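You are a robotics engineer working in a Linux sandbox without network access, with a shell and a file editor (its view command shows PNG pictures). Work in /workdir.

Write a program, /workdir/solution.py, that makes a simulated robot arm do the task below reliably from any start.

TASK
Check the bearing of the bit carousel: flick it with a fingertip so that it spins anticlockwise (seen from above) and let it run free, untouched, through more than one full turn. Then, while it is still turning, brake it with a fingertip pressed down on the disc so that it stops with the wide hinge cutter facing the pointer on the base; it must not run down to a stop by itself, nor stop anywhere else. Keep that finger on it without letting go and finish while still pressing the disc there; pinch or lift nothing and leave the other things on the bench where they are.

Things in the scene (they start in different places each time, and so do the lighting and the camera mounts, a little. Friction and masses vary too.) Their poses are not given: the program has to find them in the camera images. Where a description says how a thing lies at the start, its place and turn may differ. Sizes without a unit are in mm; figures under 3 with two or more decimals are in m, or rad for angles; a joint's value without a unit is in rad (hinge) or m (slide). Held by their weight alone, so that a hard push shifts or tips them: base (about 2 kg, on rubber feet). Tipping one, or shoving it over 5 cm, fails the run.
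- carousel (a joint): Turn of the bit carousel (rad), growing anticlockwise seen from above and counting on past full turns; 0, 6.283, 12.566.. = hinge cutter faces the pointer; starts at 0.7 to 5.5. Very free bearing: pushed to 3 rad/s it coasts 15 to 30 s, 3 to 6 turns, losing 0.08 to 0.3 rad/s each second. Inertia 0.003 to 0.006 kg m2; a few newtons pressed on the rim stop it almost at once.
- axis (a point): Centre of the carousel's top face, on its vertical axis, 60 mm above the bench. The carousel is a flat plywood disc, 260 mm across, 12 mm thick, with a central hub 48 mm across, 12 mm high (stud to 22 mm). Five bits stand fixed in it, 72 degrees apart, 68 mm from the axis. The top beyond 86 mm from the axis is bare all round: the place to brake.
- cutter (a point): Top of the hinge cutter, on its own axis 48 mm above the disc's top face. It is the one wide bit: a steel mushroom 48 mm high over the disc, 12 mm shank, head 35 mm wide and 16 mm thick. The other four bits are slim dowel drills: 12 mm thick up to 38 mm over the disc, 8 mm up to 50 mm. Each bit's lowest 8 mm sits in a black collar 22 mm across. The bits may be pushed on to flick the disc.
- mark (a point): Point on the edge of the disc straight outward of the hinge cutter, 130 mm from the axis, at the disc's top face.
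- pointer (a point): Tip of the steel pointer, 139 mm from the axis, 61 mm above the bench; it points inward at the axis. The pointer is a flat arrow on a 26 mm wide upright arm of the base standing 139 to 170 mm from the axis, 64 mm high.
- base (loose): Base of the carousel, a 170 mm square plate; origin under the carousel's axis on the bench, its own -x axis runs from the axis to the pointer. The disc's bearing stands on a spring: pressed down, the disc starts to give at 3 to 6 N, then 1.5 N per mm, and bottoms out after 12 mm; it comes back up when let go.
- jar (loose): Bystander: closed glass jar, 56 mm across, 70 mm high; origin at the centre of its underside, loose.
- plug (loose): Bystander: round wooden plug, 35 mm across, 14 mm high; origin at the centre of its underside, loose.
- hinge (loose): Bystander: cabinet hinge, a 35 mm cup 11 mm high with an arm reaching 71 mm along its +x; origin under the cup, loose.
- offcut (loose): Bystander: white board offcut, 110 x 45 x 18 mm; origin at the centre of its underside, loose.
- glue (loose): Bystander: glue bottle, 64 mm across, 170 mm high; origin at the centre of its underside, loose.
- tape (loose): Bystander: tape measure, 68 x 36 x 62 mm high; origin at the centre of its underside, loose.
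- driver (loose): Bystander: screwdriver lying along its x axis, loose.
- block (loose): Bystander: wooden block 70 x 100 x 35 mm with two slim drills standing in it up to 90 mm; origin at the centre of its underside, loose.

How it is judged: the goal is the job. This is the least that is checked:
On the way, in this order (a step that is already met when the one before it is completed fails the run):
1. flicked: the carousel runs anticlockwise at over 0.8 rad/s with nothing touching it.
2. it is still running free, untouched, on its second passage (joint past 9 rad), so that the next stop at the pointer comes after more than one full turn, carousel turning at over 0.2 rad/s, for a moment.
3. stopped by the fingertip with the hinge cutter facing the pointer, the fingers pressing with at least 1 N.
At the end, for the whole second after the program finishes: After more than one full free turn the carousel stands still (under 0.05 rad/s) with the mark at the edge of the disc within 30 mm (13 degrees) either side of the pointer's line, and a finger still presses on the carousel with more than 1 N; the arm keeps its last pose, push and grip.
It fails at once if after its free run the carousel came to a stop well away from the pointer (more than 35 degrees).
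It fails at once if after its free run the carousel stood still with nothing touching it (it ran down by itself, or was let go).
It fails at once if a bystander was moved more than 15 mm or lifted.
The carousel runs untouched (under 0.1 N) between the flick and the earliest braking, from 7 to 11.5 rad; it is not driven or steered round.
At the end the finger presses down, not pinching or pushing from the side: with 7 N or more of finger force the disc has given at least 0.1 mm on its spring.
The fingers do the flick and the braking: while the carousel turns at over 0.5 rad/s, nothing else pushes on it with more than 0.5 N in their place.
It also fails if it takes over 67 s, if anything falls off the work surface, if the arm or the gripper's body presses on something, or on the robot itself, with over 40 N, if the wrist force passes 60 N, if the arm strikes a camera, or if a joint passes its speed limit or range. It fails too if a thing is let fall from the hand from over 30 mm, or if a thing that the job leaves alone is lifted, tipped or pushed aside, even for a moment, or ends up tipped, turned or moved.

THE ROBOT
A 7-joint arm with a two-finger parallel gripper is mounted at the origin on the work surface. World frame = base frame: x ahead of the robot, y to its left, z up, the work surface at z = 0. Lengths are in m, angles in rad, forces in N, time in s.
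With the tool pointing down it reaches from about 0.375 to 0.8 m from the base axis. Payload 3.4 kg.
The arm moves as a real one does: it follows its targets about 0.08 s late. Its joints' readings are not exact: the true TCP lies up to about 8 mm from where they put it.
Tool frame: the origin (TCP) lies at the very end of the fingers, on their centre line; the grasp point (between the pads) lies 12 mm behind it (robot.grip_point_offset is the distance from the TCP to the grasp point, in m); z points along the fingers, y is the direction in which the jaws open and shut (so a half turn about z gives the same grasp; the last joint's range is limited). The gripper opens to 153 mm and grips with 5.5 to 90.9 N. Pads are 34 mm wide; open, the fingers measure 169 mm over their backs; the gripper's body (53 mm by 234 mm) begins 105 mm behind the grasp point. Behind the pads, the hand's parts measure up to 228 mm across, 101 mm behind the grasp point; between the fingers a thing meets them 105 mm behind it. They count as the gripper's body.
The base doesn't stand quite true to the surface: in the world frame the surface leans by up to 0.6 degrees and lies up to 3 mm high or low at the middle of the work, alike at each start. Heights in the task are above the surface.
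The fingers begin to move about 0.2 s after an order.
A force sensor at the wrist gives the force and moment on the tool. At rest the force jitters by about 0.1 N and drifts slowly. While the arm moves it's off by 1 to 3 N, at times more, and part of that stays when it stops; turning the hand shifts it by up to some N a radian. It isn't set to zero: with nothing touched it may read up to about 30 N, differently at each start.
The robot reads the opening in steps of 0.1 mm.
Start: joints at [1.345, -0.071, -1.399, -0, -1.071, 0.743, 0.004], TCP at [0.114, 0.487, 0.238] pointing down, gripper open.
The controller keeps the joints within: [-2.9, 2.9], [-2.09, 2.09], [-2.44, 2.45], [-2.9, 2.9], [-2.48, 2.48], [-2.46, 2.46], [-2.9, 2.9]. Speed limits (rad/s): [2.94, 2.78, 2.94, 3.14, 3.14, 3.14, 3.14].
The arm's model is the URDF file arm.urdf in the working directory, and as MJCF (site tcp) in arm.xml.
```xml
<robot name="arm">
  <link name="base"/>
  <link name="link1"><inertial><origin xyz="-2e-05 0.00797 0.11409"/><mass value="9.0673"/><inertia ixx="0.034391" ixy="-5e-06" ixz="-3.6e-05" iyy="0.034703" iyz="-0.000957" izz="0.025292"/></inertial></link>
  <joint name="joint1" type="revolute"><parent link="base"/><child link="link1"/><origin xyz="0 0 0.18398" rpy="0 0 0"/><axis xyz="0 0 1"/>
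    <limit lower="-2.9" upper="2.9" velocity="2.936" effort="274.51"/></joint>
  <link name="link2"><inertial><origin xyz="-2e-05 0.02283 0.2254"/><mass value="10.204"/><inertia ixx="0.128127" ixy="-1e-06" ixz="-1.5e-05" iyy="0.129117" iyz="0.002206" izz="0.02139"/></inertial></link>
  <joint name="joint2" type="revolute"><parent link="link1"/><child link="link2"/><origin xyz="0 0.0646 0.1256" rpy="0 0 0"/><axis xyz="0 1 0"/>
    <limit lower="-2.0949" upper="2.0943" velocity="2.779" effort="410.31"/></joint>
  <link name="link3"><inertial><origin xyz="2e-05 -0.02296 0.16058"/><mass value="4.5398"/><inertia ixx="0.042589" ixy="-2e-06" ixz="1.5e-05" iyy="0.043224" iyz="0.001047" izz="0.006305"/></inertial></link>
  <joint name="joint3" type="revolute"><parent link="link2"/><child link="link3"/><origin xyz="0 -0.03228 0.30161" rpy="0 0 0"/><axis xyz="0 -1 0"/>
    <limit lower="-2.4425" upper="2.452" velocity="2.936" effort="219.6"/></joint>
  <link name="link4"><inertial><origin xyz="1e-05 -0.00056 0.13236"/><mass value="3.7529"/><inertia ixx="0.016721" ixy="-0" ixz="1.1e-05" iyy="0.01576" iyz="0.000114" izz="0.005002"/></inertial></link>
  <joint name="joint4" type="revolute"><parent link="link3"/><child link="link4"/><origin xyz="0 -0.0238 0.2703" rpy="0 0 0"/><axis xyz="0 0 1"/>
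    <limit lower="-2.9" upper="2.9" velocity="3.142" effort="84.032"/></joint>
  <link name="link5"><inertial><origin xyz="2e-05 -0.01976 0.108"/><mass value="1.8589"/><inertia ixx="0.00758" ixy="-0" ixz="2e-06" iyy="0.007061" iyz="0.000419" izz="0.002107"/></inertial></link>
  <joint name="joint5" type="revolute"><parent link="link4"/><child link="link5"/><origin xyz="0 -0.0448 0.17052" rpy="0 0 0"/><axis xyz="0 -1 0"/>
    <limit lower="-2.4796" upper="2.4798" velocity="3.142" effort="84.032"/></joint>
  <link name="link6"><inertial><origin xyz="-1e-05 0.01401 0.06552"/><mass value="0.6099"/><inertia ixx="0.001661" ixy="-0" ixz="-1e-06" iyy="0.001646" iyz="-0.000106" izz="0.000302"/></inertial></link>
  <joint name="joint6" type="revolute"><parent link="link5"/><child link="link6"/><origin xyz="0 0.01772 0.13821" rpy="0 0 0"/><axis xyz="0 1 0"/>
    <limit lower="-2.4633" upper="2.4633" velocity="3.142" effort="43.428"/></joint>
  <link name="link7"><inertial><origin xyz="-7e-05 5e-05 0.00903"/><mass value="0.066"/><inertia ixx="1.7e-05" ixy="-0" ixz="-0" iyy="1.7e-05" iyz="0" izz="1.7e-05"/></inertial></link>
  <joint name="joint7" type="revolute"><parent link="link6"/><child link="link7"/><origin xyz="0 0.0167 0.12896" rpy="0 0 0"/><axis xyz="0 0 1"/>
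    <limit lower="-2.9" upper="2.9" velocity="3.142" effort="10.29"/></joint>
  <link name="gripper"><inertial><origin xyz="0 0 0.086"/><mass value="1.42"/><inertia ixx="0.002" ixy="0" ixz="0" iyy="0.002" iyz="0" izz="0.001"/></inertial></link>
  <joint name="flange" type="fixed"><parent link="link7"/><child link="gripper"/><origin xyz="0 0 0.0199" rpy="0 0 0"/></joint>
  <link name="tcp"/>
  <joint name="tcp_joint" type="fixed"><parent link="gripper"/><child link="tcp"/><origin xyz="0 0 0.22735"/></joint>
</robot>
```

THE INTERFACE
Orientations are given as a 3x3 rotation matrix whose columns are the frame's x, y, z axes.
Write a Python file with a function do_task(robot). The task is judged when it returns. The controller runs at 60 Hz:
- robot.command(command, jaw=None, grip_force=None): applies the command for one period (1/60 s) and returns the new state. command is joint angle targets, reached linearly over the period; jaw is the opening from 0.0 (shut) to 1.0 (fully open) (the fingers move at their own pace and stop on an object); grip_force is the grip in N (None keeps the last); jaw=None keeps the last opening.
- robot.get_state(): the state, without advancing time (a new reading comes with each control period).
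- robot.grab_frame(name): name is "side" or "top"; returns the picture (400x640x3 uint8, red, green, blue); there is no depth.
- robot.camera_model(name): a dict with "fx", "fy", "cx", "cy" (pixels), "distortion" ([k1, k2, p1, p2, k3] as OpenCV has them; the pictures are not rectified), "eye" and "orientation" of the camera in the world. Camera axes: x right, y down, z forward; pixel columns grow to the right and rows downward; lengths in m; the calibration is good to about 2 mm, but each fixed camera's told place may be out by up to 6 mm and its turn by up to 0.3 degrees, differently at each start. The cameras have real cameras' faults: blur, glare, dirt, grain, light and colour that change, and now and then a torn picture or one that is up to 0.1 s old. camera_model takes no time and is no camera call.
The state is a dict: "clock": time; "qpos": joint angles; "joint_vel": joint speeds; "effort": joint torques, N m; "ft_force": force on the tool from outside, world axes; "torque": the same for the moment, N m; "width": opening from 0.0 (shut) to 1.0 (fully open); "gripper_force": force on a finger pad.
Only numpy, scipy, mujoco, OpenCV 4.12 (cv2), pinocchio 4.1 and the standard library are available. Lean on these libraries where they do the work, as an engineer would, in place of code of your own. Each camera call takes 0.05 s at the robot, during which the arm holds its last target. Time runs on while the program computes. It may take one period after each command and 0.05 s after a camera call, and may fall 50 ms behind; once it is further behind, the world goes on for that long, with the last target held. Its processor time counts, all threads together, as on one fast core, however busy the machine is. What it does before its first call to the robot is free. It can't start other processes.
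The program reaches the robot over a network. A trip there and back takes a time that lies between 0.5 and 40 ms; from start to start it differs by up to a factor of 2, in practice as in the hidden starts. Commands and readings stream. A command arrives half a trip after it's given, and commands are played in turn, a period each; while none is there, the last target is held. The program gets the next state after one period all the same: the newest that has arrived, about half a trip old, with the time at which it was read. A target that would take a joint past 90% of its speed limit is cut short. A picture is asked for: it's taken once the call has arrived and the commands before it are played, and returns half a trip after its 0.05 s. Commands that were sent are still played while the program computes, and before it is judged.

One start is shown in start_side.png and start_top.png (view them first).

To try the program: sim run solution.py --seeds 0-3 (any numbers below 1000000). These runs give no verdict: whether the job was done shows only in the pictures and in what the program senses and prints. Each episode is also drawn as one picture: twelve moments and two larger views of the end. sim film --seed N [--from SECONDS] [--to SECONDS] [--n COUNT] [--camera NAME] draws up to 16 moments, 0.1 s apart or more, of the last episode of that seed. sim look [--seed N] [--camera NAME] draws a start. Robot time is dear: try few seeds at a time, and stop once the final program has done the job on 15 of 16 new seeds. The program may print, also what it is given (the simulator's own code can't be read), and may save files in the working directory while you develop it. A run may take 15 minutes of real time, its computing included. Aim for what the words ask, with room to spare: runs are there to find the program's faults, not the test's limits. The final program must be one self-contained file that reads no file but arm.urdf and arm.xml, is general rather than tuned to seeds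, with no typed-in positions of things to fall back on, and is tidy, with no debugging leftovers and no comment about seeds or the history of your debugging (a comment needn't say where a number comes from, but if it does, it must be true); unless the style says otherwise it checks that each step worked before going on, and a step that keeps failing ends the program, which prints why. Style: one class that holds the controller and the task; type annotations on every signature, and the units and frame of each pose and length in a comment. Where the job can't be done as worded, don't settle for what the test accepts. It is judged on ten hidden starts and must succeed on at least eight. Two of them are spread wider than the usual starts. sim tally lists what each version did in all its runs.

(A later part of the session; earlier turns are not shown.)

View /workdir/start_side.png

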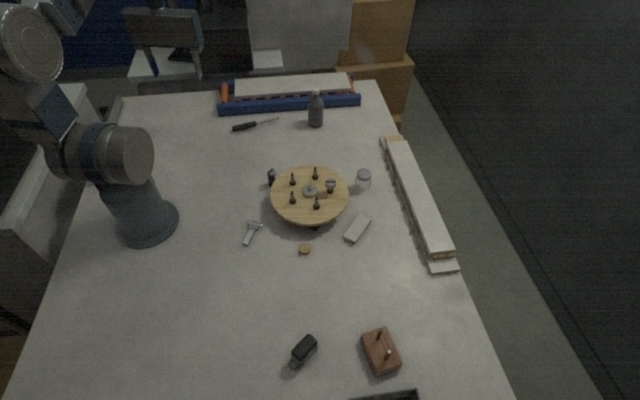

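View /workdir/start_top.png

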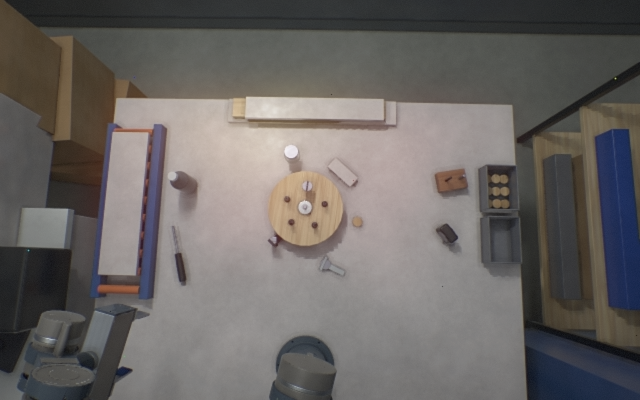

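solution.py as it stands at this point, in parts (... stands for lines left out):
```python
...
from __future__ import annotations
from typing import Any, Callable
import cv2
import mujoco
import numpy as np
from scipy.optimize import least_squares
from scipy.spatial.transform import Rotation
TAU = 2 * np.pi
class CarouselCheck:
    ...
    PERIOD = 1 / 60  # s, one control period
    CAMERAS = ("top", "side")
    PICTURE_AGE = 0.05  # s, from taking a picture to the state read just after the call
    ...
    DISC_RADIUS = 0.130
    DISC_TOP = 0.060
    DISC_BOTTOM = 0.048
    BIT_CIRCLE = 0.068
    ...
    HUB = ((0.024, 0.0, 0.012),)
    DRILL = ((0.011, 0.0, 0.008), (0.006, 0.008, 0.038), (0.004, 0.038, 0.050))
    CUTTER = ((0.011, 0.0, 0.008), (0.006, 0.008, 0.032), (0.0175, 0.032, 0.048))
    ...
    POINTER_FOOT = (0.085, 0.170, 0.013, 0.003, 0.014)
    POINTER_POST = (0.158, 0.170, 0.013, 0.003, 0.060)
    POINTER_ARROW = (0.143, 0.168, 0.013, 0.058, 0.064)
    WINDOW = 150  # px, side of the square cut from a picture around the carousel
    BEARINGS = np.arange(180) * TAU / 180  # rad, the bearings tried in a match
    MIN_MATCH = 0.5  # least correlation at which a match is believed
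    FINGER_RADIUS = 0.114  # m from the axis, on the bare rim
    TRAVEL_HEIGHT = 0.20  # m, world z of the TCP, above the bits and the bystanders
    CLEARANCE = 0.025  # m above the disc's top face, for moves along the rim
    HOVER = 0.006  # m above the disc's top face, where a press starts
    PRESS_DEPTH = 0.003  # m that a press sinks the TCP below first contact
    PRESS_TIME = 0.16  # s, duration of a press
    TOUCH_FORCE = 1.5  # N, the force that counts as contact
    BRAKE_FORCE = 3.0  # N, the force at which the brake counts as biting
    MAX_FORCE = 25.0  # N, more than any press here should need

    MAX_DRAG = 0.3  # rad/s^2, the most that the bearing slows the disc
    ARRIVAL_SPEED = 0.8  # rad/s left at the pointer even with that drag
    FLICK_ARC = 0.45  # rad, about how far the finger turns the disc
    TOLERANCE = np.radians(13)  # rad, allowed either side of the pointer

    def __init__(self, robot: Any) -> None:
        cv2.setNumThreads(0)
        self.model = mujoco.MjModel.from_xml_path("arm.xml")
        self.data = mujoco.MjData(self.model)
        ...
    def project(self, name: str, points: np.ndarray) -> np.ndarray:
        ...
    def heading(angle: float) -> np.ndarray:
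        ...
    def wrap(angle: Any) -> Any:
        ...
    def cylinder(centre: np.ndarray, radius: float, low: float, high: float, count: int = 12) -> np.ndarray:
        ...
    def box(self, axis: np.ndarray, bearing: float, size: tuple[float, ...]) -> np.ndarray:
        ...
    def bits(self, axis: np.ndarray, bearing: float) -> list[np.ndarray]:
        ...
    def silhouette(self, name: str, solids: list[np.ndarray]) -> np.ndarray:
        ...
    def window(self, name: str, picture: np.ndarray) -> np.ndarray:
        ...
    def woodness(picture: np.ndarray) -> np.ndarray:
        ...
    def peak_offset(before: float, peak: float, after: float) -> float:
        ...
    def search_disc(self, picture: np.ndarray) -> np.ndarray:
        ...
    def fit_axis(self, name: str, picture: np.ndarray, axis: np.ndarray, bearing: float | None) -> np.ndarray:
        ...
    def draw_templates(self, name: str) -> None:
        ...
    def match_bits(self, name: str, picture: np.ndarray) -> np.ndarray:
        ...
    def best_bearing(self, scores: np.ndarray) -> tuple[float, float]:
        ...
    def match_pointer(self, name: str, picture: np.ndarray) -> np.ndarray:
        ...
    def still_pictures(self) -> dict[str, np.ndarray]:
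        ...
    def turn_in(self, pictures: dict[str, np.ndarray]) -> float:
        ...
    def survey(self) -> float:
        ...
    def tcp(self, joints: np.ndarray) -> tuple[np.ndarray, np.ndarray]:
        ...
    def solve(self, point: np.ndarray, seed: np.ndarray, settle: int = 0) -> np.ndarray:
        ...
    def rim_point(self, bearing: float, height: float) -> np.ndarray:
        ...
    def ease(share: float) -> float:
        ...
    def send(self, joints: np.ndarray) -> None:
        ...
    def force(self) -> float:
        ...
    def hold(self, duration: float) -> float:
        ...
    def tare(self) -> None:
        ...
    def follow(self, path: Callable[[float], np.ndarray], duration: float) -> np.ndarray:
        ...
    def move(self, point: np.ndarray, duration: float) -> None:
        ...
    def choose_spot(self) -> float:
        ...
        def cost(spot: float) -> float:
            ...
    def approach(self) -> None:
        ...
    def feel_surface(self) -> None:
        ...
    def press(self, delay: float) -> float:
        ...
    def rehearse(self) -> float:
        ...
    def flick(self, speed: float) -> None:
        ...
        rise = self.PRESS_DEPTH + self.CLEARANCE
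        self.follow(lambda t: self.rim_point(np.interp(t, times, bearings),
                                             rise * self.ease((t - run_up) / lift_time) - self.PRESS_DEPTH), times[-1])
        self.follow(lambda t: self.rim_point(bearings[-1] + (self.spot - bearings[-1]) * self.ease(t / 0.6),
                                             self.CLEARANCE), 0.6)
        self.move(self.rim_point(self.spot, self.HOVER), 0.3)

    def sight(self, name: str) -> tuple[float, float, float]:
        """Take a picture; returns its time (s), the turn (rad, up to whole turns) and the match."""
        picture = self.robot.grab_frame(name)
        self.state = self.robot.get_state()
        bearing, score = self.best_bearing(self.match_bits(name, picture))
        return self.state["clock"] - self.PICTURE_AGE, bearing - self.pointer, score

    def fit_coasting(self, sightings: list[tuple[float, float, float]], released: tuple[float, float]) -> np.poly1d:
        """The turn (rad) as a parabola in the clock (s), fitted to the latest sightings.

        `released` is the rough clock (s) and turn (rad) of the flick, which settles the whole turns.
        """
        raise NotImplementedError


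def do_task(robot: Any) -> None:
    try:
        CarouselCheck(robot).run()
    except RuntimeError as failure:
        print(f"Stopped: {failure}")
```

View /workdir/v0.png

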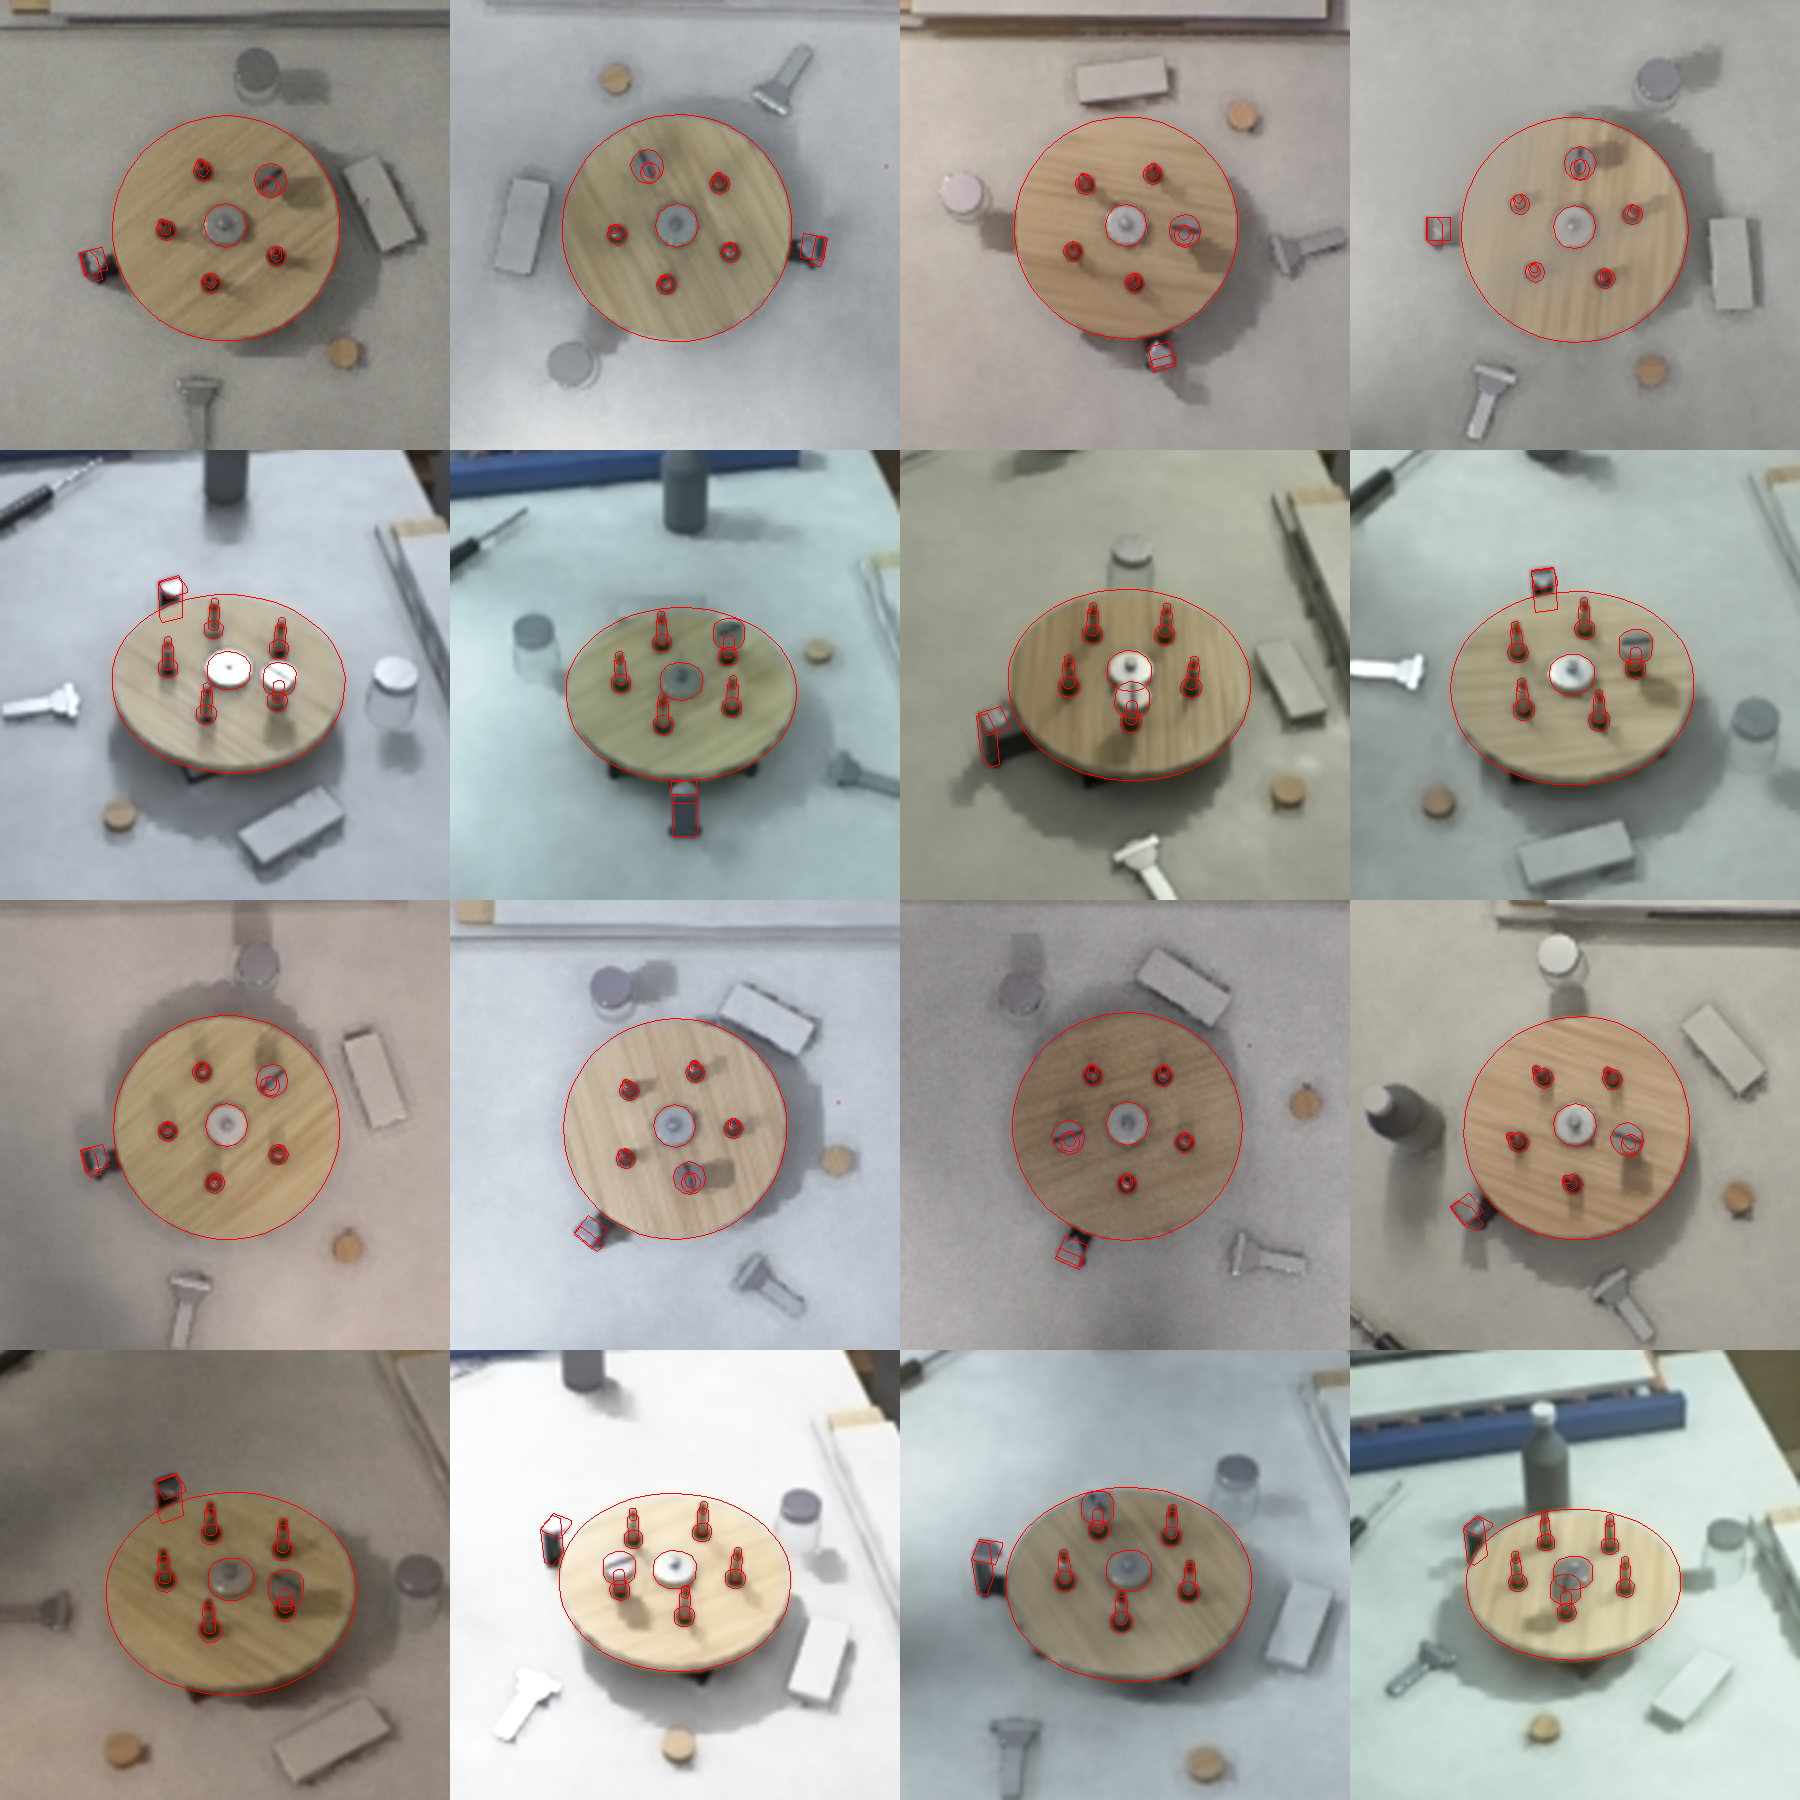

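```bash
cd /workdir; python3 - <<'E'
s=open('solution.py').read()
a=s.index('    def sight(self');b=s.index('def do_task')
s=s[:a]+'''    def sight(self, name: str) -> tuple[float, np.ndarray]:
        """Take a picture; returns its clock time (s) and its match for every bearing."""
        picture = self.robot.grab_frame(name)
        self.state = self.robot.get_state()
        return self.state["clock"] - self.PICTURE_AGE, self.match_bits(name, picture)

    def acquire(self, sightings: list[tuple[float, np.ndarray]], release: tuple[float, float]) -> np.poly1d:
        """The steady spin, turn (rad) against clock (s), that best explains the first sightings.

        `release` is the rough clock (s) and turn (rad) of the lift-off, which settles the whole turns.
        """
        middle = np.mean([clock for clock, _ in sightings])
        speeds = np.arange(-0.5, 4.5, 0.04)  # rad/s
        votes = sum(np.interp(self.BEARINGS + speeds[:, None] * (clock - middle), self.BEARINGS, scores, period=TAU)
                    for clock, scores in sightings)
        row, column = np.unravel_index(np.argmax(votes), votes.shape)
        expected = release[1] + speeds[row] * (middle - release[0])
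        turn = expected + self.wrap(self.BEARINGS[column] - self.pointer - expected)
        return np.poly1d([speeds[row], turn - speeds[row] * middle])

    def refit(self, sightings: list[tuple[float, np.ndarray]], spin: np.poly1d) -> np.poly1d:
        """Refit `spin`, turn (rad) against clock (s), to the latest sightings as a steady slowing."""
        now = sightings[-1][0]
        rows = []
        for clock, scores in sightings:
            if now - clock < 3.0:
                expected = spin(clock) + self.pointer
                near = np.abs(self.wrap(self.BEARINGS - expected)) < 0.5
                bearing, score = self.best_bearing(np.where(near, scores, -1))
                if score > self.MIN_MATCH:
                    rows.append((clock, spin(clock) + self.wrap(bearing - expected)))
        if len(rows) < 5:
            raise RuntimeError("lost sight of the bits")
        clocks, turns = np.array(rows).T
        scatter = 0.025  # rad; old and torn pictures lie well outside this

        def misfit(terms: np.ndarray) -> np.ndarray:
            usual_drag = (-2 * terms[0] - 0.6 * self.MAX_DRAG) / (0.4 * self.MAX_DRAG)
            return np.r_[(np.polyval(terms, clocks - now) - turns) / scatter, usual_drag]

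        guess = [spin.deriv(2)(now) / 2, spin.deriv()(now), spin(now)]
        return np.poly1d(least_squares(misfit, guess, loss="cauchy", max_nfev=20).x)(np.poly1d([1, -now]))

    def spin_up(self, turn: float) -> tuple[list[tuple[float, np.ndarray]], np.poly1d, float, float]:
        """Flick from a turn (rad) until the disc runs fast enough to come round to the pointer.

        Returns the sightings, the spin, the turn (rad) to stop at and the brake's delay (s).
        """
        boost = 1.0
        for _ in range(3):
            bite_delay = self.rehearse()
            release = (self.state["clock"] + 0.4, turn + self.FLICK_ARC)
            goal = TAU * np.ceil((release[1] + self.TOLERANCE) / TAU + 1)
            speed = np.sqrt(self.ARRIVAL_SPEED ** 2 + 2 * self.MAX_DRAG * (goal - release[1]))
            self.flick(min(boost * speed, self.MAX_SPEED))
            sightings = [self.sight(self.CAMERAS[i % 2]) for i in range(10)]
            spin = self.refit(sightings, self.acquire(sightings, release))
            now = self.state["clock"]
            enough = spin.deriv()(now) > np.sqrt(1.6 * self.MAX_DRAG * (goal - spin(now)))
            if enough or spin(now + 0.7) > TAU:  # once past the pointer the disc must be left alone
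                return sightings, spin, goal, bite_delay
            print(f"The flick gave only {spin.deriv()(now):.2f} rad/s; stopping the disc to flick again.")
            self.press(0.0)
            self.move(self.rim_point(self.spot, self.HOVER), 0.3)
            turn = spin(now) + self.wrap(self.turn_in(self.still_pictures()) - spin(now))
            boost *= 1.2
        raise RuntimeError("three flicks were all too weak")

    def brake(self, sightings: list[tuple[float, np.ndarray]], spin: np.poly1d, goal: float, bite_delay: float) -> None:
        """Watch the disc coast and press so that it stops at the turn `goal` (rad)."""
        while True:
            now = self.state["clock"]
            speed, drag = spin.deriv()(now), -spin.deriv(2)(now)
            if speed < 0.25:
                raise RuntimeError("the disc is running down short of the pointer")
            left = goal - spin(now)
            arrival = np.sqrt(max(speed ** 2 - 2 * drag * left, 0))
            wait = 2 * left / (speed + arrival) - bite_delay - self.SKID_TIME
            if wait < 0.25:
                break
            sightings.append(self.sight(self.CAMERAS[len(sightings) % 2]))
            spin = self.refit(sightings, spin)
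        print(f"Braking at {arrival:.2f} rad/s; the bearing loses {drag:.2f} rad/s each second.")
        self.press(max(wait, 0.0))

    def verify(self) -> None:
        """Check that the disc stands with the cutter at the pointer, under the finger."""
        first, second = (self.turn_in(self.still_pictures()) for _ in range(2))
        miss, force = self.wrap(second), self.hold(0.2)
        if abs(self.wrap(second - first)) > 0.04 or force < self.BRAKE_FORCE:
            raise RuntimeError(f"the finger isn't holding the disc still ({force:.1f} N)")
        if abs(miss) > self.TOLERANCE:
            raise RuntimeError(f"the cutter stopped {np.degrees(miss):+.0f} degrees from the pointer")
        print(f"Done: the cutter stands {np.degrees(miss):+.1f} degrees from the pointer, pressed with {force:.1f} N.")

    def run(self) -> None:
        """Do the task; raises RuntimeError with the reason if a step fails."""
        turn = self.survey()
        self.approach()
        self.feel_surface()
        self.brake(*self.spin_up(turn))
        self.verify()


'''+s[b:]
s=s.replace('''    FLICK_ARC =''','''    MAX_SPEED = 3.4  # rad/s, the fastest sweep of the finger about the axis
    SKID_TIME = 0.02  # s of free running that equal the disc's skid once the brake bites
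    FLICK_ARC =''')
open('solution.py','w').write(s)
E
cat > mk.sh <<'E'
cat solution.py > dev.py
cat >> dev.py <<'F'

class Rec:
    def __init__(s,r): s.r=r; s.log=[]; s.fr=[]
    def camera_model(s,n): return s.r.camera_model(n)
    def get_state(s): return s.r.get_state()
    def command(s,q,**k):
        st=s.r.command(q,**k); s.log.append((q.copy(),st)); return st
    def grab_frame(s,n):
        p=s.r.grab_frame(n); s.fr.append((n,s.r.get_state()['clock'],p)); return p
def do_task(robot):
    import pickle,traceback,time
    r=Rec(robot); c=CarouselCheck(r); ev=[]
    for m in 'survey approach feel_surface rehearse flick acquire refit press brake verify'.split():
        def w(f,m=m):
            def g(*a):
                t=robot.get_state()['clock']; o=f(*a); ev.append((m,t,robot.get_state()['clock'],o,[x for x in a if np.isscalar(x)])); return o
            return g
        setattr(c,m,w(getattr(c,m)))
    try: c.run()
    except Exception: print(traceback.format_exc()[-600:])
    key='%.4f'%c.axis[0]+'_%.4f'%c.axis[1]
    print(key,'ptr %.0f spot %.0f surf %.4f'%(np.degrees(c.pointer),np.degrees(c.spot),c.surface),'dcam',((c.seen_axis['top']-c.seen_axis['side'])*1e3).round(1),[(e[0],round(e[2],2),None if e[3] is None else round(e[3],3),np.round(e[4],2).tolist()) for e in ev if e[0] in('survey','rehearse','flick')])
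    pickle.dump(dict(log=r.log,fr=r.fr,ev=ev,c={k:v for k,v in c.__dict__.items() if not callable(v) and k not in('robot','model','data')}),open('/workdir/data/r_%s.pkl'%key,'wb'))
F
E
sh mk.sh; sim run dev.py --seeds 0-1; ls pics
```

```text
seed 0: ran (18.86 s, 0.77 s of it while the program computed)
  peaks (forces smoothed over 0.04 s; joint_speed as a share of its limit): {'wrist_N': 7.31, 'joint_speed': 0.31}
  printed:
    Braking at 2.23 rad/s; the bearing loses 0.18 rad/s each second.
    Done: the cutter stands -8.1 degrees from the pointer, pressed with 5.2 N.
    0.5410_-0.0411 ptr 91 spot 352 surf 0.0623 dcam [3.3 3.7] [('survey', 1.65, 4.613, []), ('rehearse', 11.77, 0.27, []), ('flick', 13.37, None, [2.27])]
seed 1: ran (20.04 s, 0.7 s of it while the program computed)
  peaks (forces smoothed over 0.04 s; joint_speed as a share of its limit): {'wrist_N': 6.93, 'joint_speed': 0.28}
  printed:
    Braking at 1.85 rad/s; the bearing loses 0.17 rad/s each second.
    Done: the cutter stands -0.1 degrees from the pointer, pressed with 5.7 N.
    0.5715_0.0634 ptr 262 spot 168 surf 0.0621 dcam [-3.1 12.1] [('survey', 1.58, 2.198, []), ('rehearse', 11.57, 0.258, []), ('flick', 13.17, None, [2.57])]
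seed 0 drawn, picture: /workdir/pics/film_10_0.png
seed 1 drawn, picture: /workdir/pics/film_10_1.png
2 run
film_10_0.png
film_10_1.png
look_1.png
look_2.png
```

View /workdir/pics/film_10_0.png

```bash
cd /workdir; cat > an.py <<'E'
import pickle,glob,sys,numpy as np,cv2,mujoco,os
from solution import *
try:
    import matplotlib; matplotlib.use('Agg'); import matplotlib.pyplot as plt
except Exception as e: plt=None
def load(f):
    d=pickle.load(open(f,'rb'));c=CarouselCheck.__new__(CarouselCheck);c.__dict__.update(d['c'])
    c.model=mujoco.MjModel.from_xml_path('arm.xml');c.data=mujoco.MjData(c.model);return d,c
if __name__=='__main__':
  for f in sys.argv[1:]:
    d,c=load(f);ev=d['ev'];print(f)
    T={e[0]:e for e in ev}
    print([(e[0],round(e[1],2),round(e[2],2)) for e in ev if e[0]!='refit'])
    spin=T['refit'][3]
    for n,t,p in d['fr']:
        if t>T['flick'][1]:
            b,s=c.best_bearing(c.match_bits(n,p));print(n,'%.3f %.2f res %.3f turn %.3f'%(t,s,c.wrap(b-c.pointer-spin(t-.05)),c.wrap(b-c.pointer)))
    for q,s in d['log']:
        t=s['clock']
        if T['rehearse'][2]-.5<t<T['flick'][1]+.8 or T['press'][1]<t<T['press'][2] or (T['feel_surface'][2]-2.5<t<T['feel_surface'][2] and int(t*60)%4==0):
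            P=c.tcp(s['qpos'])[0];Q=c.tcp(q)[0];v=P[:2]-c.axis
            print('%.3f cmd %.1f z %.1f b %.3f r %.1f'%(t,(Q[2]-c.surface)*1e3,(P[2]-c.surface)*1e3,c.wrap(np.arctan2(v[1],v[0])-c.spot),np.hypot(*v)*1e3),(s['ft_force']-[*d['log'][400][1]['ft_force'][:2],c.free_force]).round(1))
E
python3 an.py data/r_0.5410*
```

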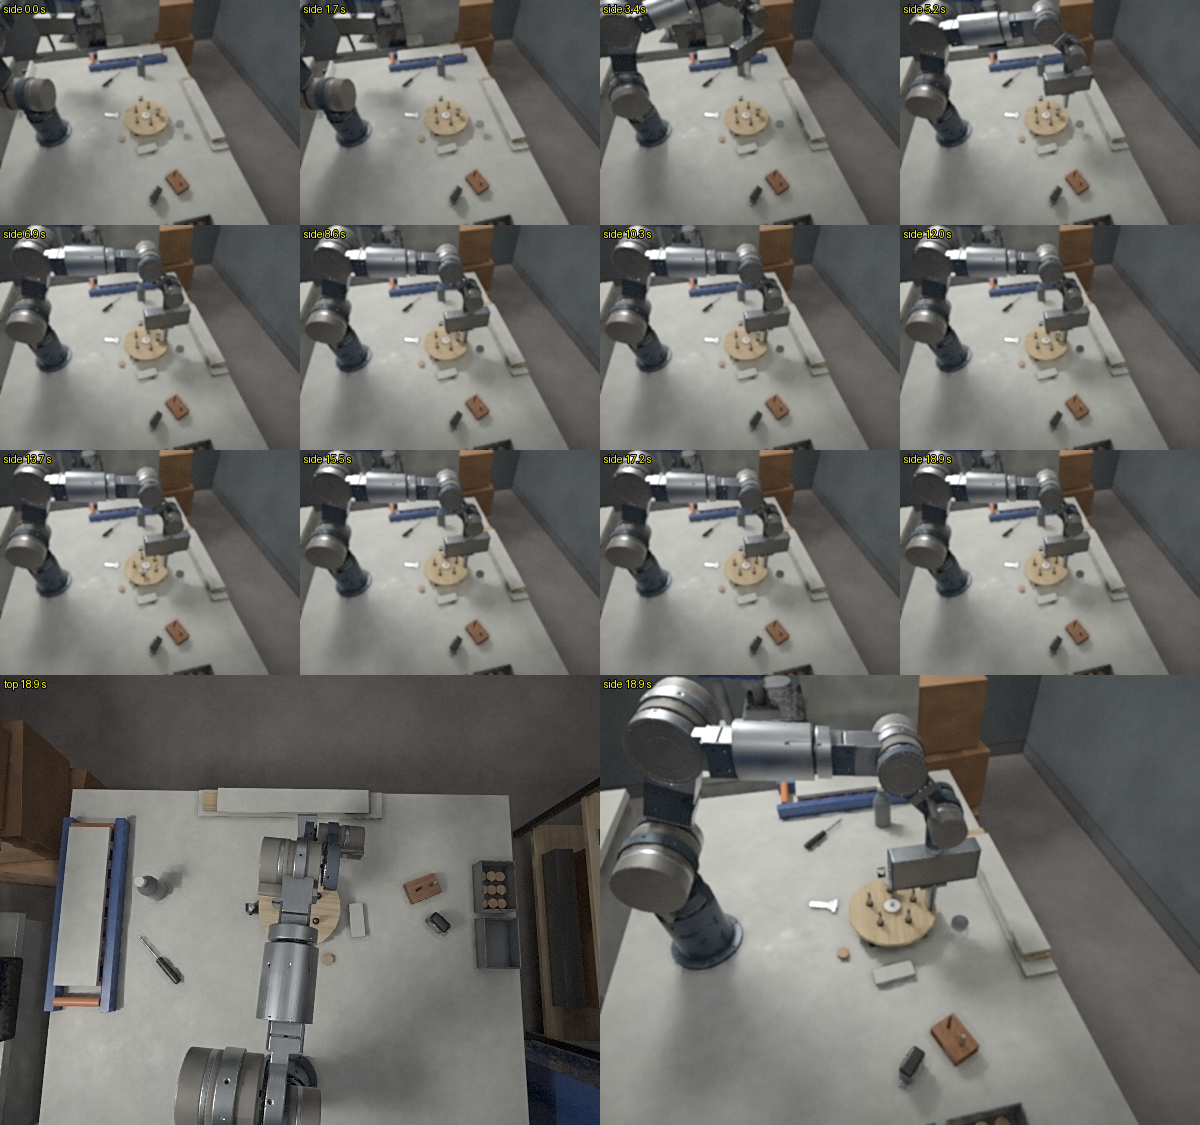

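```text
data/r_0.5410_-0.0411.pkl
[('survey', 0.0, 1.65), ('approach', 1.65, 5.72), ('feel_surface', 5.72, 10.5), ('press', 11.0, 11.77), ('rehearse', 10.5, 11.77), ('flick', 11.77, 13.37), ('acquire', 14.28, 14.28), ('press', 14.72, 15.51), ('brake', 14.28, 15.51), ('verify', 15.51, 17.52)]
top 13.467 0.19 res 2.505 turn -1.853
side 13.550 0.76 res 0.009 turn 2.148
top 13.642 0.22 res -1.405 turn 0.966
side 13.733 0.79 res -0.027 turn 2.575
top 13.825 0.20 res -1.257 turn 1.575
side 13.917 0.78 res -0.001 turn 3.060
top 14.000 0.19 res 1.158 turn -1.859
side 14.092 0.80 res -0.000 turn -2.792
top 14.183 0.22 res -2.506 turn 1.209
side 14.275 0.74 res 0.003 turn -2.343
top 14.367 0.21 res -2.727 turn 1.431
side 14.450 0.78 res 0.011 turn -1.914
top 14.542 0.17 res -0.208 turn -1.916
side 14.633 0.81 res -0.009 turn -1.501
top 14.725 0.16 res 2.305 turn 1.028
top 15.608 0.18 res 0.434 turn 1.147
top 15.692 0.18 res 0.241 turn 1.135
top 15.783 0.18 res 0.055 turn 1.146
top 15.875 0.18 res -0.141 turn 1.145
top 15.967 0.18 res -0.351 turn 1.129
side 16.058 0.77 res -1.816 turn -0.144
side 16.142 0.77 res -1.990 turn -0.144
side 16.233 0.77 res -2.181 turn -0.145
side 16.325 0.76 res -2.370 turn -0.146
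side 16.417 0.76 res -2.557 turn -0.147
top 16.508 0.19 res -1.458 turn 1.138
top 16.592 0.17 res -1.616 turn 1.146
top 16.683 0.19 res -1.810 turn 1.134
top 16.775 0.17 res -1.989 turn 1.136
top 16.867 0.20 res -2.158 turn 1.146
side 16.958 0.76 res 2.656 turn -0.146
side 17.042 0.77 res 2.500 turn -0.142
side 17.133 0.76 res 2.324 turn -0.144
side 17.225 0.76 res 2.149 turn -0.145
side 17.317 0.76 res 1.978 turn -0.145
8.067 cmd -0.7 z 0.6 b -0.000 r 114.0 [-0.1  0.9  0.1]
8.083 cmd -0.9 z 0.4 b -0.000 r 114.0 [0.3 0.7 0.2]
8.267 cmd -2.1 z -1.4 b -0.000 r 114.2 [-0.2  0.5  3.7]
8.283 cmd -2.1 z -1.6 b 0.000 r 114.2 [-0.1  0.5  3.6]
8.400 cmd -2.1 z -1.9 b 0.000 r 114.2 [-0.2  0.3  4.3]
8.467 cmd -2.1 z -1.9 b 0.000 r 114.2 [-0.3  0.4  4.4]
8.483 cmd -2.1 z -1.9 b -0.000 r 114.2 [-0.2  0.4  4.3]
8.600 cmd -2.1 z -1.9 b -0.000 r 114.2 [-0.2  0.4  4.3]
8.667 cmd -2.1 z -1.9 b 0.000 r 114.2 [-0.2  0.3  4.2]
8.683 cmd -2.1 z -1.9 b 0.000 r 114.2 [-0.2  0.4  4.2]
8.800 cmd -1.8 z -1.9 b 0.000 r 114.2 [-0.1  0.3  4.3]
8.867 cmd -1.8 z -1.9 b 0.000 r 114.2 [-0.2  0.4  4.2]
8.883 cmd -1.8 z -1.9 b 0.000 r 114.2 [-0.2  0.4  4.2]
9.000 cmd -1.5 z -1.9 b 0.000 r 114.2 [-0.2  0.4  4.3]
9.067 cmd -1.5 z -1.9 b -0.000 r 114.2 [-0.2  0.4  4.2]
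9.083 cmd -1.5 z -1.9 b -0.000 r 114.2 [-0.2  0.4  4.3]
9.200 cmd -1.2 z -1.9 b 0.000 r 114.2 [-0.2  0.4  4.2]
9.267 cmd -1.2 z -1.9 b 0.000 r 114.2 [0.4 0.3 4.3]
9.283 cmd -1.2 z -1.9 b -0.000 r 114.2 [0.3 0.3 4.3]
9.400 cmd -0.9 z -1.7 b 0.000 r 114.2 [0.5 0.3 4.2]
9.467 cmd -0.9 z -1.5 b 0.000 r 114.2 [0.7 0.1 3.9]
9.483 cmd -0.9 z -1.4 b -0.000 r 114.2 [0.7 0.2 4. ]
9.600 cmd -0.6 z -1.1 b -0.000 r 114.1 [0.9 0.1 3.8]
9.667 cmd -0.6 z -1.0 b -0.000 r 114.1 [0.9 0.  3.5]
9.683 cmd -0.6 z -0.9 b -0.000 r 114.1 [1.1 0.1 3.4]
9.800 cmd -0.3 z -0.7 b -0.000 r 114.1 [0.9 0.2 2.8]
9.867 cmd -0.3 z -0.6 b -0.000 r 114.1 [1.2 0.  2.5]
9.883 cmd -0.3 z -0.6 b -0.000 r 114.1 [ 1.2 -0.   2.5]
10.000 cmd -0.0 z -0.4 b -0.000 r 114.1 [1.2 0.1 2.1]
10.067 cmd -0.0 z -0.4 b -0.000 r 114.0 [1.4 0.  1.9]
10.083 cmd -0.0 z -0.3 b -0.000 r 114.1 [1.5 0.2 1.9]
10.200 cmd -0.0 z -0.1 b -0.000 r 114.0 [1.2 0.1 1.4]
10.267 cmd 0.7 z -0.1 b -0.000 r 113.9 [1.  0.1 1.2]
10.283 cmd 1.1 z -0.1 b -0.000 r 113.9 [1.2 0.1 1.3]
10.400 cmd 4.5 z 0.6 b -0.001 r 113.1 [-0.2  0.5 -0.1]
10.467 cmd 5.8 z 2.2 b -0.001 r 112.6 [ 0.2  0.8 -0.5]
10.483 cmd 6.0 z 2.7 b -0.001 r 112.7 [ 0.3  0.3 -0.2]
11.283 cmd 1.2 z 6.1 b -0.000 r 114.0 [-0.1  0.3 -0. ]
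11.300 cmd -0.2 z 6.1 b -0.000 r 113.9 [-0.1  0.1  0.4]
11.317 cmd -1.5 z 5.9 b -0.000 r 113.8 [-0.5  0.1  0.6]
11.333 cmd -2.4 z 5.6 b -0.000 r 113.8 [-1.   0.3  0.6]
11.350 cmd -2.9 z 5.2 b -0.000 r 113.9 [-1.   0.2  1.1]
11.367 cmd -3.0 z 4.5 b 0.000 r 114.2 [-0.5  0.   0.9]
11.383 cmd -3.0 z 3.6 b 0.000 r 114.5 [-0.1 -0.1  0.9]
11.400 cmd -3.0 z 2.6 b 0.000 r 114.7 [ 0.6 -0.1  0.3]
11.417 cmd -3.0 z 1.4 b 0.000 r 114.8 [ 0.7 -0.8 -0.9]
11.433 cmd -3.0 z 0.1 b 0.000 r 114.6 [ 1.7 -0.5  0. ]
11.450 cmd -3.0 z -1.1 b 0.000 r 114.5 [ 2.2 -0.5  1.6]
11.467 cmd -3.0 z -2.1 b 0.000 r 114.5 [ 4.2 -0.6  2.8]
11.483 cmd -3.0 z -2.9 b 0.000 r 114.5 [ 4.3 -0.2  3.7]
11.500 cmd -3.0 z -3.6 b 0.000 r 114.4 [ 4.7 -0.4  3. ]
11.517 cmd -3.0 z -4.0 b 0.000 r 114.4 [ 5.1 -0.5  4. ]
11.533 cmd -3.0 z -4.2 b -0.000 r 114.4 [ 5.3 -0.6  4.9]
11.550 cmd -3.0 z -4.3 b 0.000 r 114.5 [ 5.4 -0.2  5.5]
11.567 cmd -3.0 z -4.3 b -0.000 r 114.5 [ 4.3 -0.   6.6]
11.583 cmd -3.0 z -4.2 b -0.000 r 114.6 [2.9 0.1 6.6]
11.600 cmd -3.0 z -4.1 b 0.000 r 114.6 [1.8 0.2 6. ]
11.617 cmd -3.0 z -4.0 b 0.000 r 114.5 [1.5 0.1 6. ]
11.633 cmd -3.0 z -4.0 b 0.000 r 114.5 [1.7 0.  6.5]
11.650 cmd -3.0 z -3.9 b -0.000 r 114.6 [1.7 0.3 6.2]
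11.667 cmd -3.0 z -3.9 b 0.000 r 114.6 [1.4 0.1 6.2]
11.683 cmd -3.0 z -3.8 b 0.000 r 114.6 [1.5 0.1 6.4]
11.700 cmd -3.0 z -3.8 b 0.000 r 114.6 [1.4 0.2 5.9]
11.717 cmd -3.0 z -3.8 b 0.000 r 114.6 [1.4 0.2 5.8]
11.733 cmd -3.0 z -3.8 b 0.000 r 114.6 [1.6 0.2 5.8]
11.750 cmd -3.0 z -3.7 b 0.000 r 114.6 [1.7 0.1 5.9]
11.767 cmd -3.0 z -3.7 b 0.000 r 114.6 [1.7 0.2 5.8]
11.783 cmd -3.0 z -3.8 b 0.000 r 114.5 [1.8 0.2 6. ]
11.800 cmd -3.0 z -3.8 b 0.000 r 114.5 [1.7 0.3 5.9]
11.817 cmd -3.0 z -3.8 b 0.000 r 114.5 [1.7 0.2 5.7]
11.833 cmd -3.0 z -3.7 b 0.000 r 114.5 [1.6 0.2 5.8]
11.850 cmd -3.0 z -3.8 b 0.000 r 114.5 [1.6 0.2 5.9]
11.867 cmd -3.0 z -3.7 b 0.000 r 114.6 [1.6 0.2 6. ]
11.883 cmd -3.0 z -3.7 b 0.000 r 114.5 [1.6 0.2 5.8]
11.900 cmd -3.0 z -3.8 b 0.000 r 114.5 [ 1.7 -0.5  5.8]
11.917 cmd -3.0 z -3.7 b 0.001 r 114.6 [ 1.9 -1.3  6.1]
11.933 cmd -3.0 z -3.7 b 0.004 r 114.5 [ 2.2 -2.1  5.8]
11.950 cmd -3.0 z -3.7 b 0.008 r 114.5 [ 2.2 -2.7  5.4]
11.967 cmd -3.0 z -3.7 b 0.015 r 114.5 [ 1.3 -3.   5.2]
11.983 cmd -3.0 z -3.7 b 0.026 r 114.4 [ 1.3 -3.4  6. ]
12.000 cmd -2.7 z -3.6 b 0.040 r 114.4 [ 1.3 -4.5  5. ]
12.017 cmd -1.7 z -3.6 b 0.059 r 114.3 [ 0.9 -4.7  4.5]
12.033 cmd -0.0 z -3.6 b 0.082 r 114.2 [ 0.7 -4.9  4.5]
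12.050 cmd 2.3 z -3.6 b 0.109 r 114.1 [ 1.6 -2.9  4.1]
12.067 cmd 5.2 z -3.5 b 0.141 r 114.0 [ 1.9 -2.9  4.8]
12.083 cmd 8.4 z -3.4 b 0.176 r 113.9 [ 3.1 -1.9  4. ]
12.100 cmd 11.7 z -3.2 b 0.213 r 113.8 [ 2.8 -1.5  3.1]
12.117 cmd 14.9 z -2.8 b 0.253 r 113.6 [ 3.6 -1.8  3.6]
12.133 cmd 18.0 z -2.1 b 0.294 r 113.3 [ 3.3 -0.7  0.9]
12.150 cmd 20.7 z -1.0 b 0.336 r 112.9 [ 4.3 -0.4 -0.2]
12.167 cmd 22.8 z 0.4 b 0.380 r 112.5 [ 1.7 -0.2 -3.7]
12.183 cmd 24.2 z 2.3 b 0.424 r 111.9 [ 1.8  0.4 -1.7]
12.200 cmd 24.9 z 4.5 b 0.468 r 111.4 [ 0.5 -0.8 -0.3]
12.217 cmd 25.0 z 7.2 b 0.512 r 111.1 [ 0.1 -0.4 -0.4]
12.233 cmd 25.0 z 10.1 b 0.554 r 111.1 [-0.7  1.2 -0.2]
12.250 cmd 25.0 z 13.1 b 0.594 r 111.5 [-0.3  2.9 -0.3]
12.267 cmd 25.0 z 16.1 b 0.632 r 112.0 [-0.   2.6  0.3]
12.283 cmd 25.0 z 19.0 b 0.668 r 112.8 [-0.2  2.4  0.8]
12.300 cmd 25.0 z 21.5 b 0.701 r 113.6 [-0.7  2.1  1.5]
12.317 cmd 25.0 z 23.6 b 0.732 r 114.5 [0.6 2.4 1.9]
12.333 cmd 25.0 z 25.3 b 0.761 r 115.2 [0.5 2.8 3.3]
12.350 cmd 25.0 z 26.5 b 0.787 r 115.8 [1.2 3.3 1.6]
12.367 cmd 25.0 z 27.3 b 0.811 r 116.1 [0.  3.2 0.7]
12.383 cmd 25.0 z 27.7 b 0.834 r 116.1 [-0.8  3.2  1.2]
12.400 cmd 25.0 z 27.7 b 0.854 r 116.0 [-1.9  3.1  0.3]
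12.417 cmd 25.0 z 27.4 b 0.871 r 115.6 [-2.1  4.   1.1]
12.433 cmd 25.0 z 27.0 b 0.885 r 115.1 [-1.8  2.7  1.2]
12.450 cmd 25.0 z 26.4 b 0.895 r 114.5 [-2.6  2.4  1.2]
12.467 cmd 25.0 z 25.7 b 0.902 r 113.9 [-2.   2.9  0.4]
12.483 cmd 25.0 z 25.1 b 0.906 r 113.4 [-1.7  2.   0.2]
12.500 cmd 25.0 z 24.5 b 0.908 r 112.9 [-1.2  1.5 -0.9]
12.517 cmd 25.0 z 24.0 b 0.907 r 112.6 [-0.9  1.8 -0.7]
12.533 cmd 25.0 z 23.6 b 0.905 r 112.4 [-0.3  1.6  0.2]
12.550 cmd 25.0 z 23.2 b 0.902 r 112.2 [-0.4  1.3  0.1]
14.742 cmd 6.0 z 6.4 b 0.000 r 114.5 [-0.1  0.5 -0.2]
14.758 cmd 6.0 z 6.4 b 0.000 r 114.5 [-0.   0.5 -0.1]
14.775 cmd 6.0 z 6.4 b 0.000 r 114.5 [-0.   0.5 -0.1]
14.792 cmd 6.0 z 6.4 b 0.000 r 114.5 [-0.1  0.4 -0.1]
14.808 cmd 6.0 z 6.4 b 0.000 r 114.5 [ 0.   0.5 -0.1]
14.825 cmd 6.0 z 6.4 b 0.000 r 114.5 [-0.1  0.5 -0.1]
14.842 cmd 6.0 z 6.4 b 0.000 r 114.5 [-0.1  0.4 -0.1]
14.858 cmd 6.0 z 6.4 b 0.000 r 114.4 [-0.1  0.5 -0.1]
14.875 cmd 6.0 z 6.4 b 0.000 r 114.5 [-0.1  0.5 -0. ]
14.892 cmd 6.0 z 6.4 b 0.000 r 114.5 [-0.1  0.5  0.1]
14.908 cmd 6.0 z 6.4 b 0.000 r 114.5 [-0.1  0.5 -0.1]
14.925 cmd 6.0 z 6.4 b 0.000 r 114.5 [ 0.   0.5 -0.1]
14.942 cmd 6.0 z 6.4 b 0.000 r 114.5 [-0.1  0.4 -0.1]
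14.958 cmd 5.8 z 6.4 b 0.000 r 114.5 [-0.1  0.6 -0.1]
14.975 cmd 5.2 z 6.4 b 0.000 r 114.5 [-0.1  0.5 -0.1]
14.992 cmd 4.2 z 6.4 b 0.000 r 114.5 [ 0.1  0.5 -0.1]
15.008 cmd 2.9 z 6.4 b 0.000 r 114.5 [-0.2  0.5 -0. ]
15.025 cmd 1.4 z 6.4 b 0.000 r 114.5 [-0.3  0.4 -0.1]
15.042 cmd 0.0 z 6.4 b 0.000 r 114.5 [-0.6  0.4 -0.1]
15.058 cmd -1.3 z 6.4 b 0.000 r 114.6 [-0.5  0.7  0.5]
15.075 cmd -2.3 z 6.3 b 0.000 r 114.9 [-0.7  0.7  1. ]
15.092 cmd -2.9 z 6.1 b 0.001 r 115.2 [-0.9  1.   1.1]
15.108 cmd -3.0 z 5.6 b 0.001 r 115.6 [-0.5  1.   1.7]
15.125 cmd -3.0 z 5.0 b 0.001 r 116.0 [-0.3  0.7  1.3]
15.142 cmd -3.0 z 4.1 b 0.001 r 116.4 [-0.5  0.7  1. ]
15.158 cmd -3.0 z 3.0 b 0.001 r 116.5 [-0.1  0.9  0.5]
15.175 cmd -3.0 z 1.9 b 0.001 r 116.4 [0.7 0.9 0.5]
15.192 cmd -3.0 z 0.7 b 0.001 r 115.9 [1.5 0.7 0.3]
15.208 cmd -3.0 z -0.5 b 0.002 r 115.4 [0.7 1.8 1.1]
15.225 cmd -3.0 z -1.5 b 0.002 r 114.9 [1.8 3.9 3.3]
15.242 cmd -3.0 z -2.3 b 0.003 r 114.7 [4.1 1.  3.6]
15.258 cmd -3.0 z -2.8 b 0.003 r 114.7 [ 3.3 -0.1  4.2]
15.275 cmd -3.0 z -3.3 b 0.003 r 114.7 [ 3.5 -0.2  3.8]
15.292 cmd -3.0 z -3.5 b 0.003 r 114.7 [3.7 0.1 4.2]
15.308 cmd -3.0 z -3.5 b 0.003 r 114.7 [ 3.6 -0.2  4.9]
15.325 cmd -3.0 z -3.5 b 0.003 r 114.7 [ 3.2 -0.2  5.4]
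15.342 cmd -3.0 z -3.4 b 0.003 r 114.8 [ 1.9 -0.   5.9]
15.358 cmd -3.0 z -3.4 b 0.003 r 114.8 [1.  0.1 5.5]
15.375 cmd -3.0 z -3.3 b 0.003 r 114.8 [0.7 0.1 5.3]
15.392 cmd -3.0 z -3.2 b 0.003 r 114.8 [ 0.5 -0.   5.5]
15.408 cmd -3.0 z -3.2 b 0.003 r 114.8 [0.5 0.1 5.6]
15.425 cmd -3.0 z -3.1 b 0.003 r 114.8 [0.5 0.3 5.4]
15.442 cmd -3.0 z -3.1 b 0.003 r 114.8 [0.3 0.2 5.6]
15.458 cmd -3.0 z -3.1 b 0.003 r 114.8 [0.4 0.4 5.5]
15.475 cmd -3.0 z -3.1 b 0.003 r 114.8 [0.2 0.3 5.1]
15.492 cmd -3.0 z -3.1 b 0.003 r 114.8 [0.2 0.3 5.1]
```

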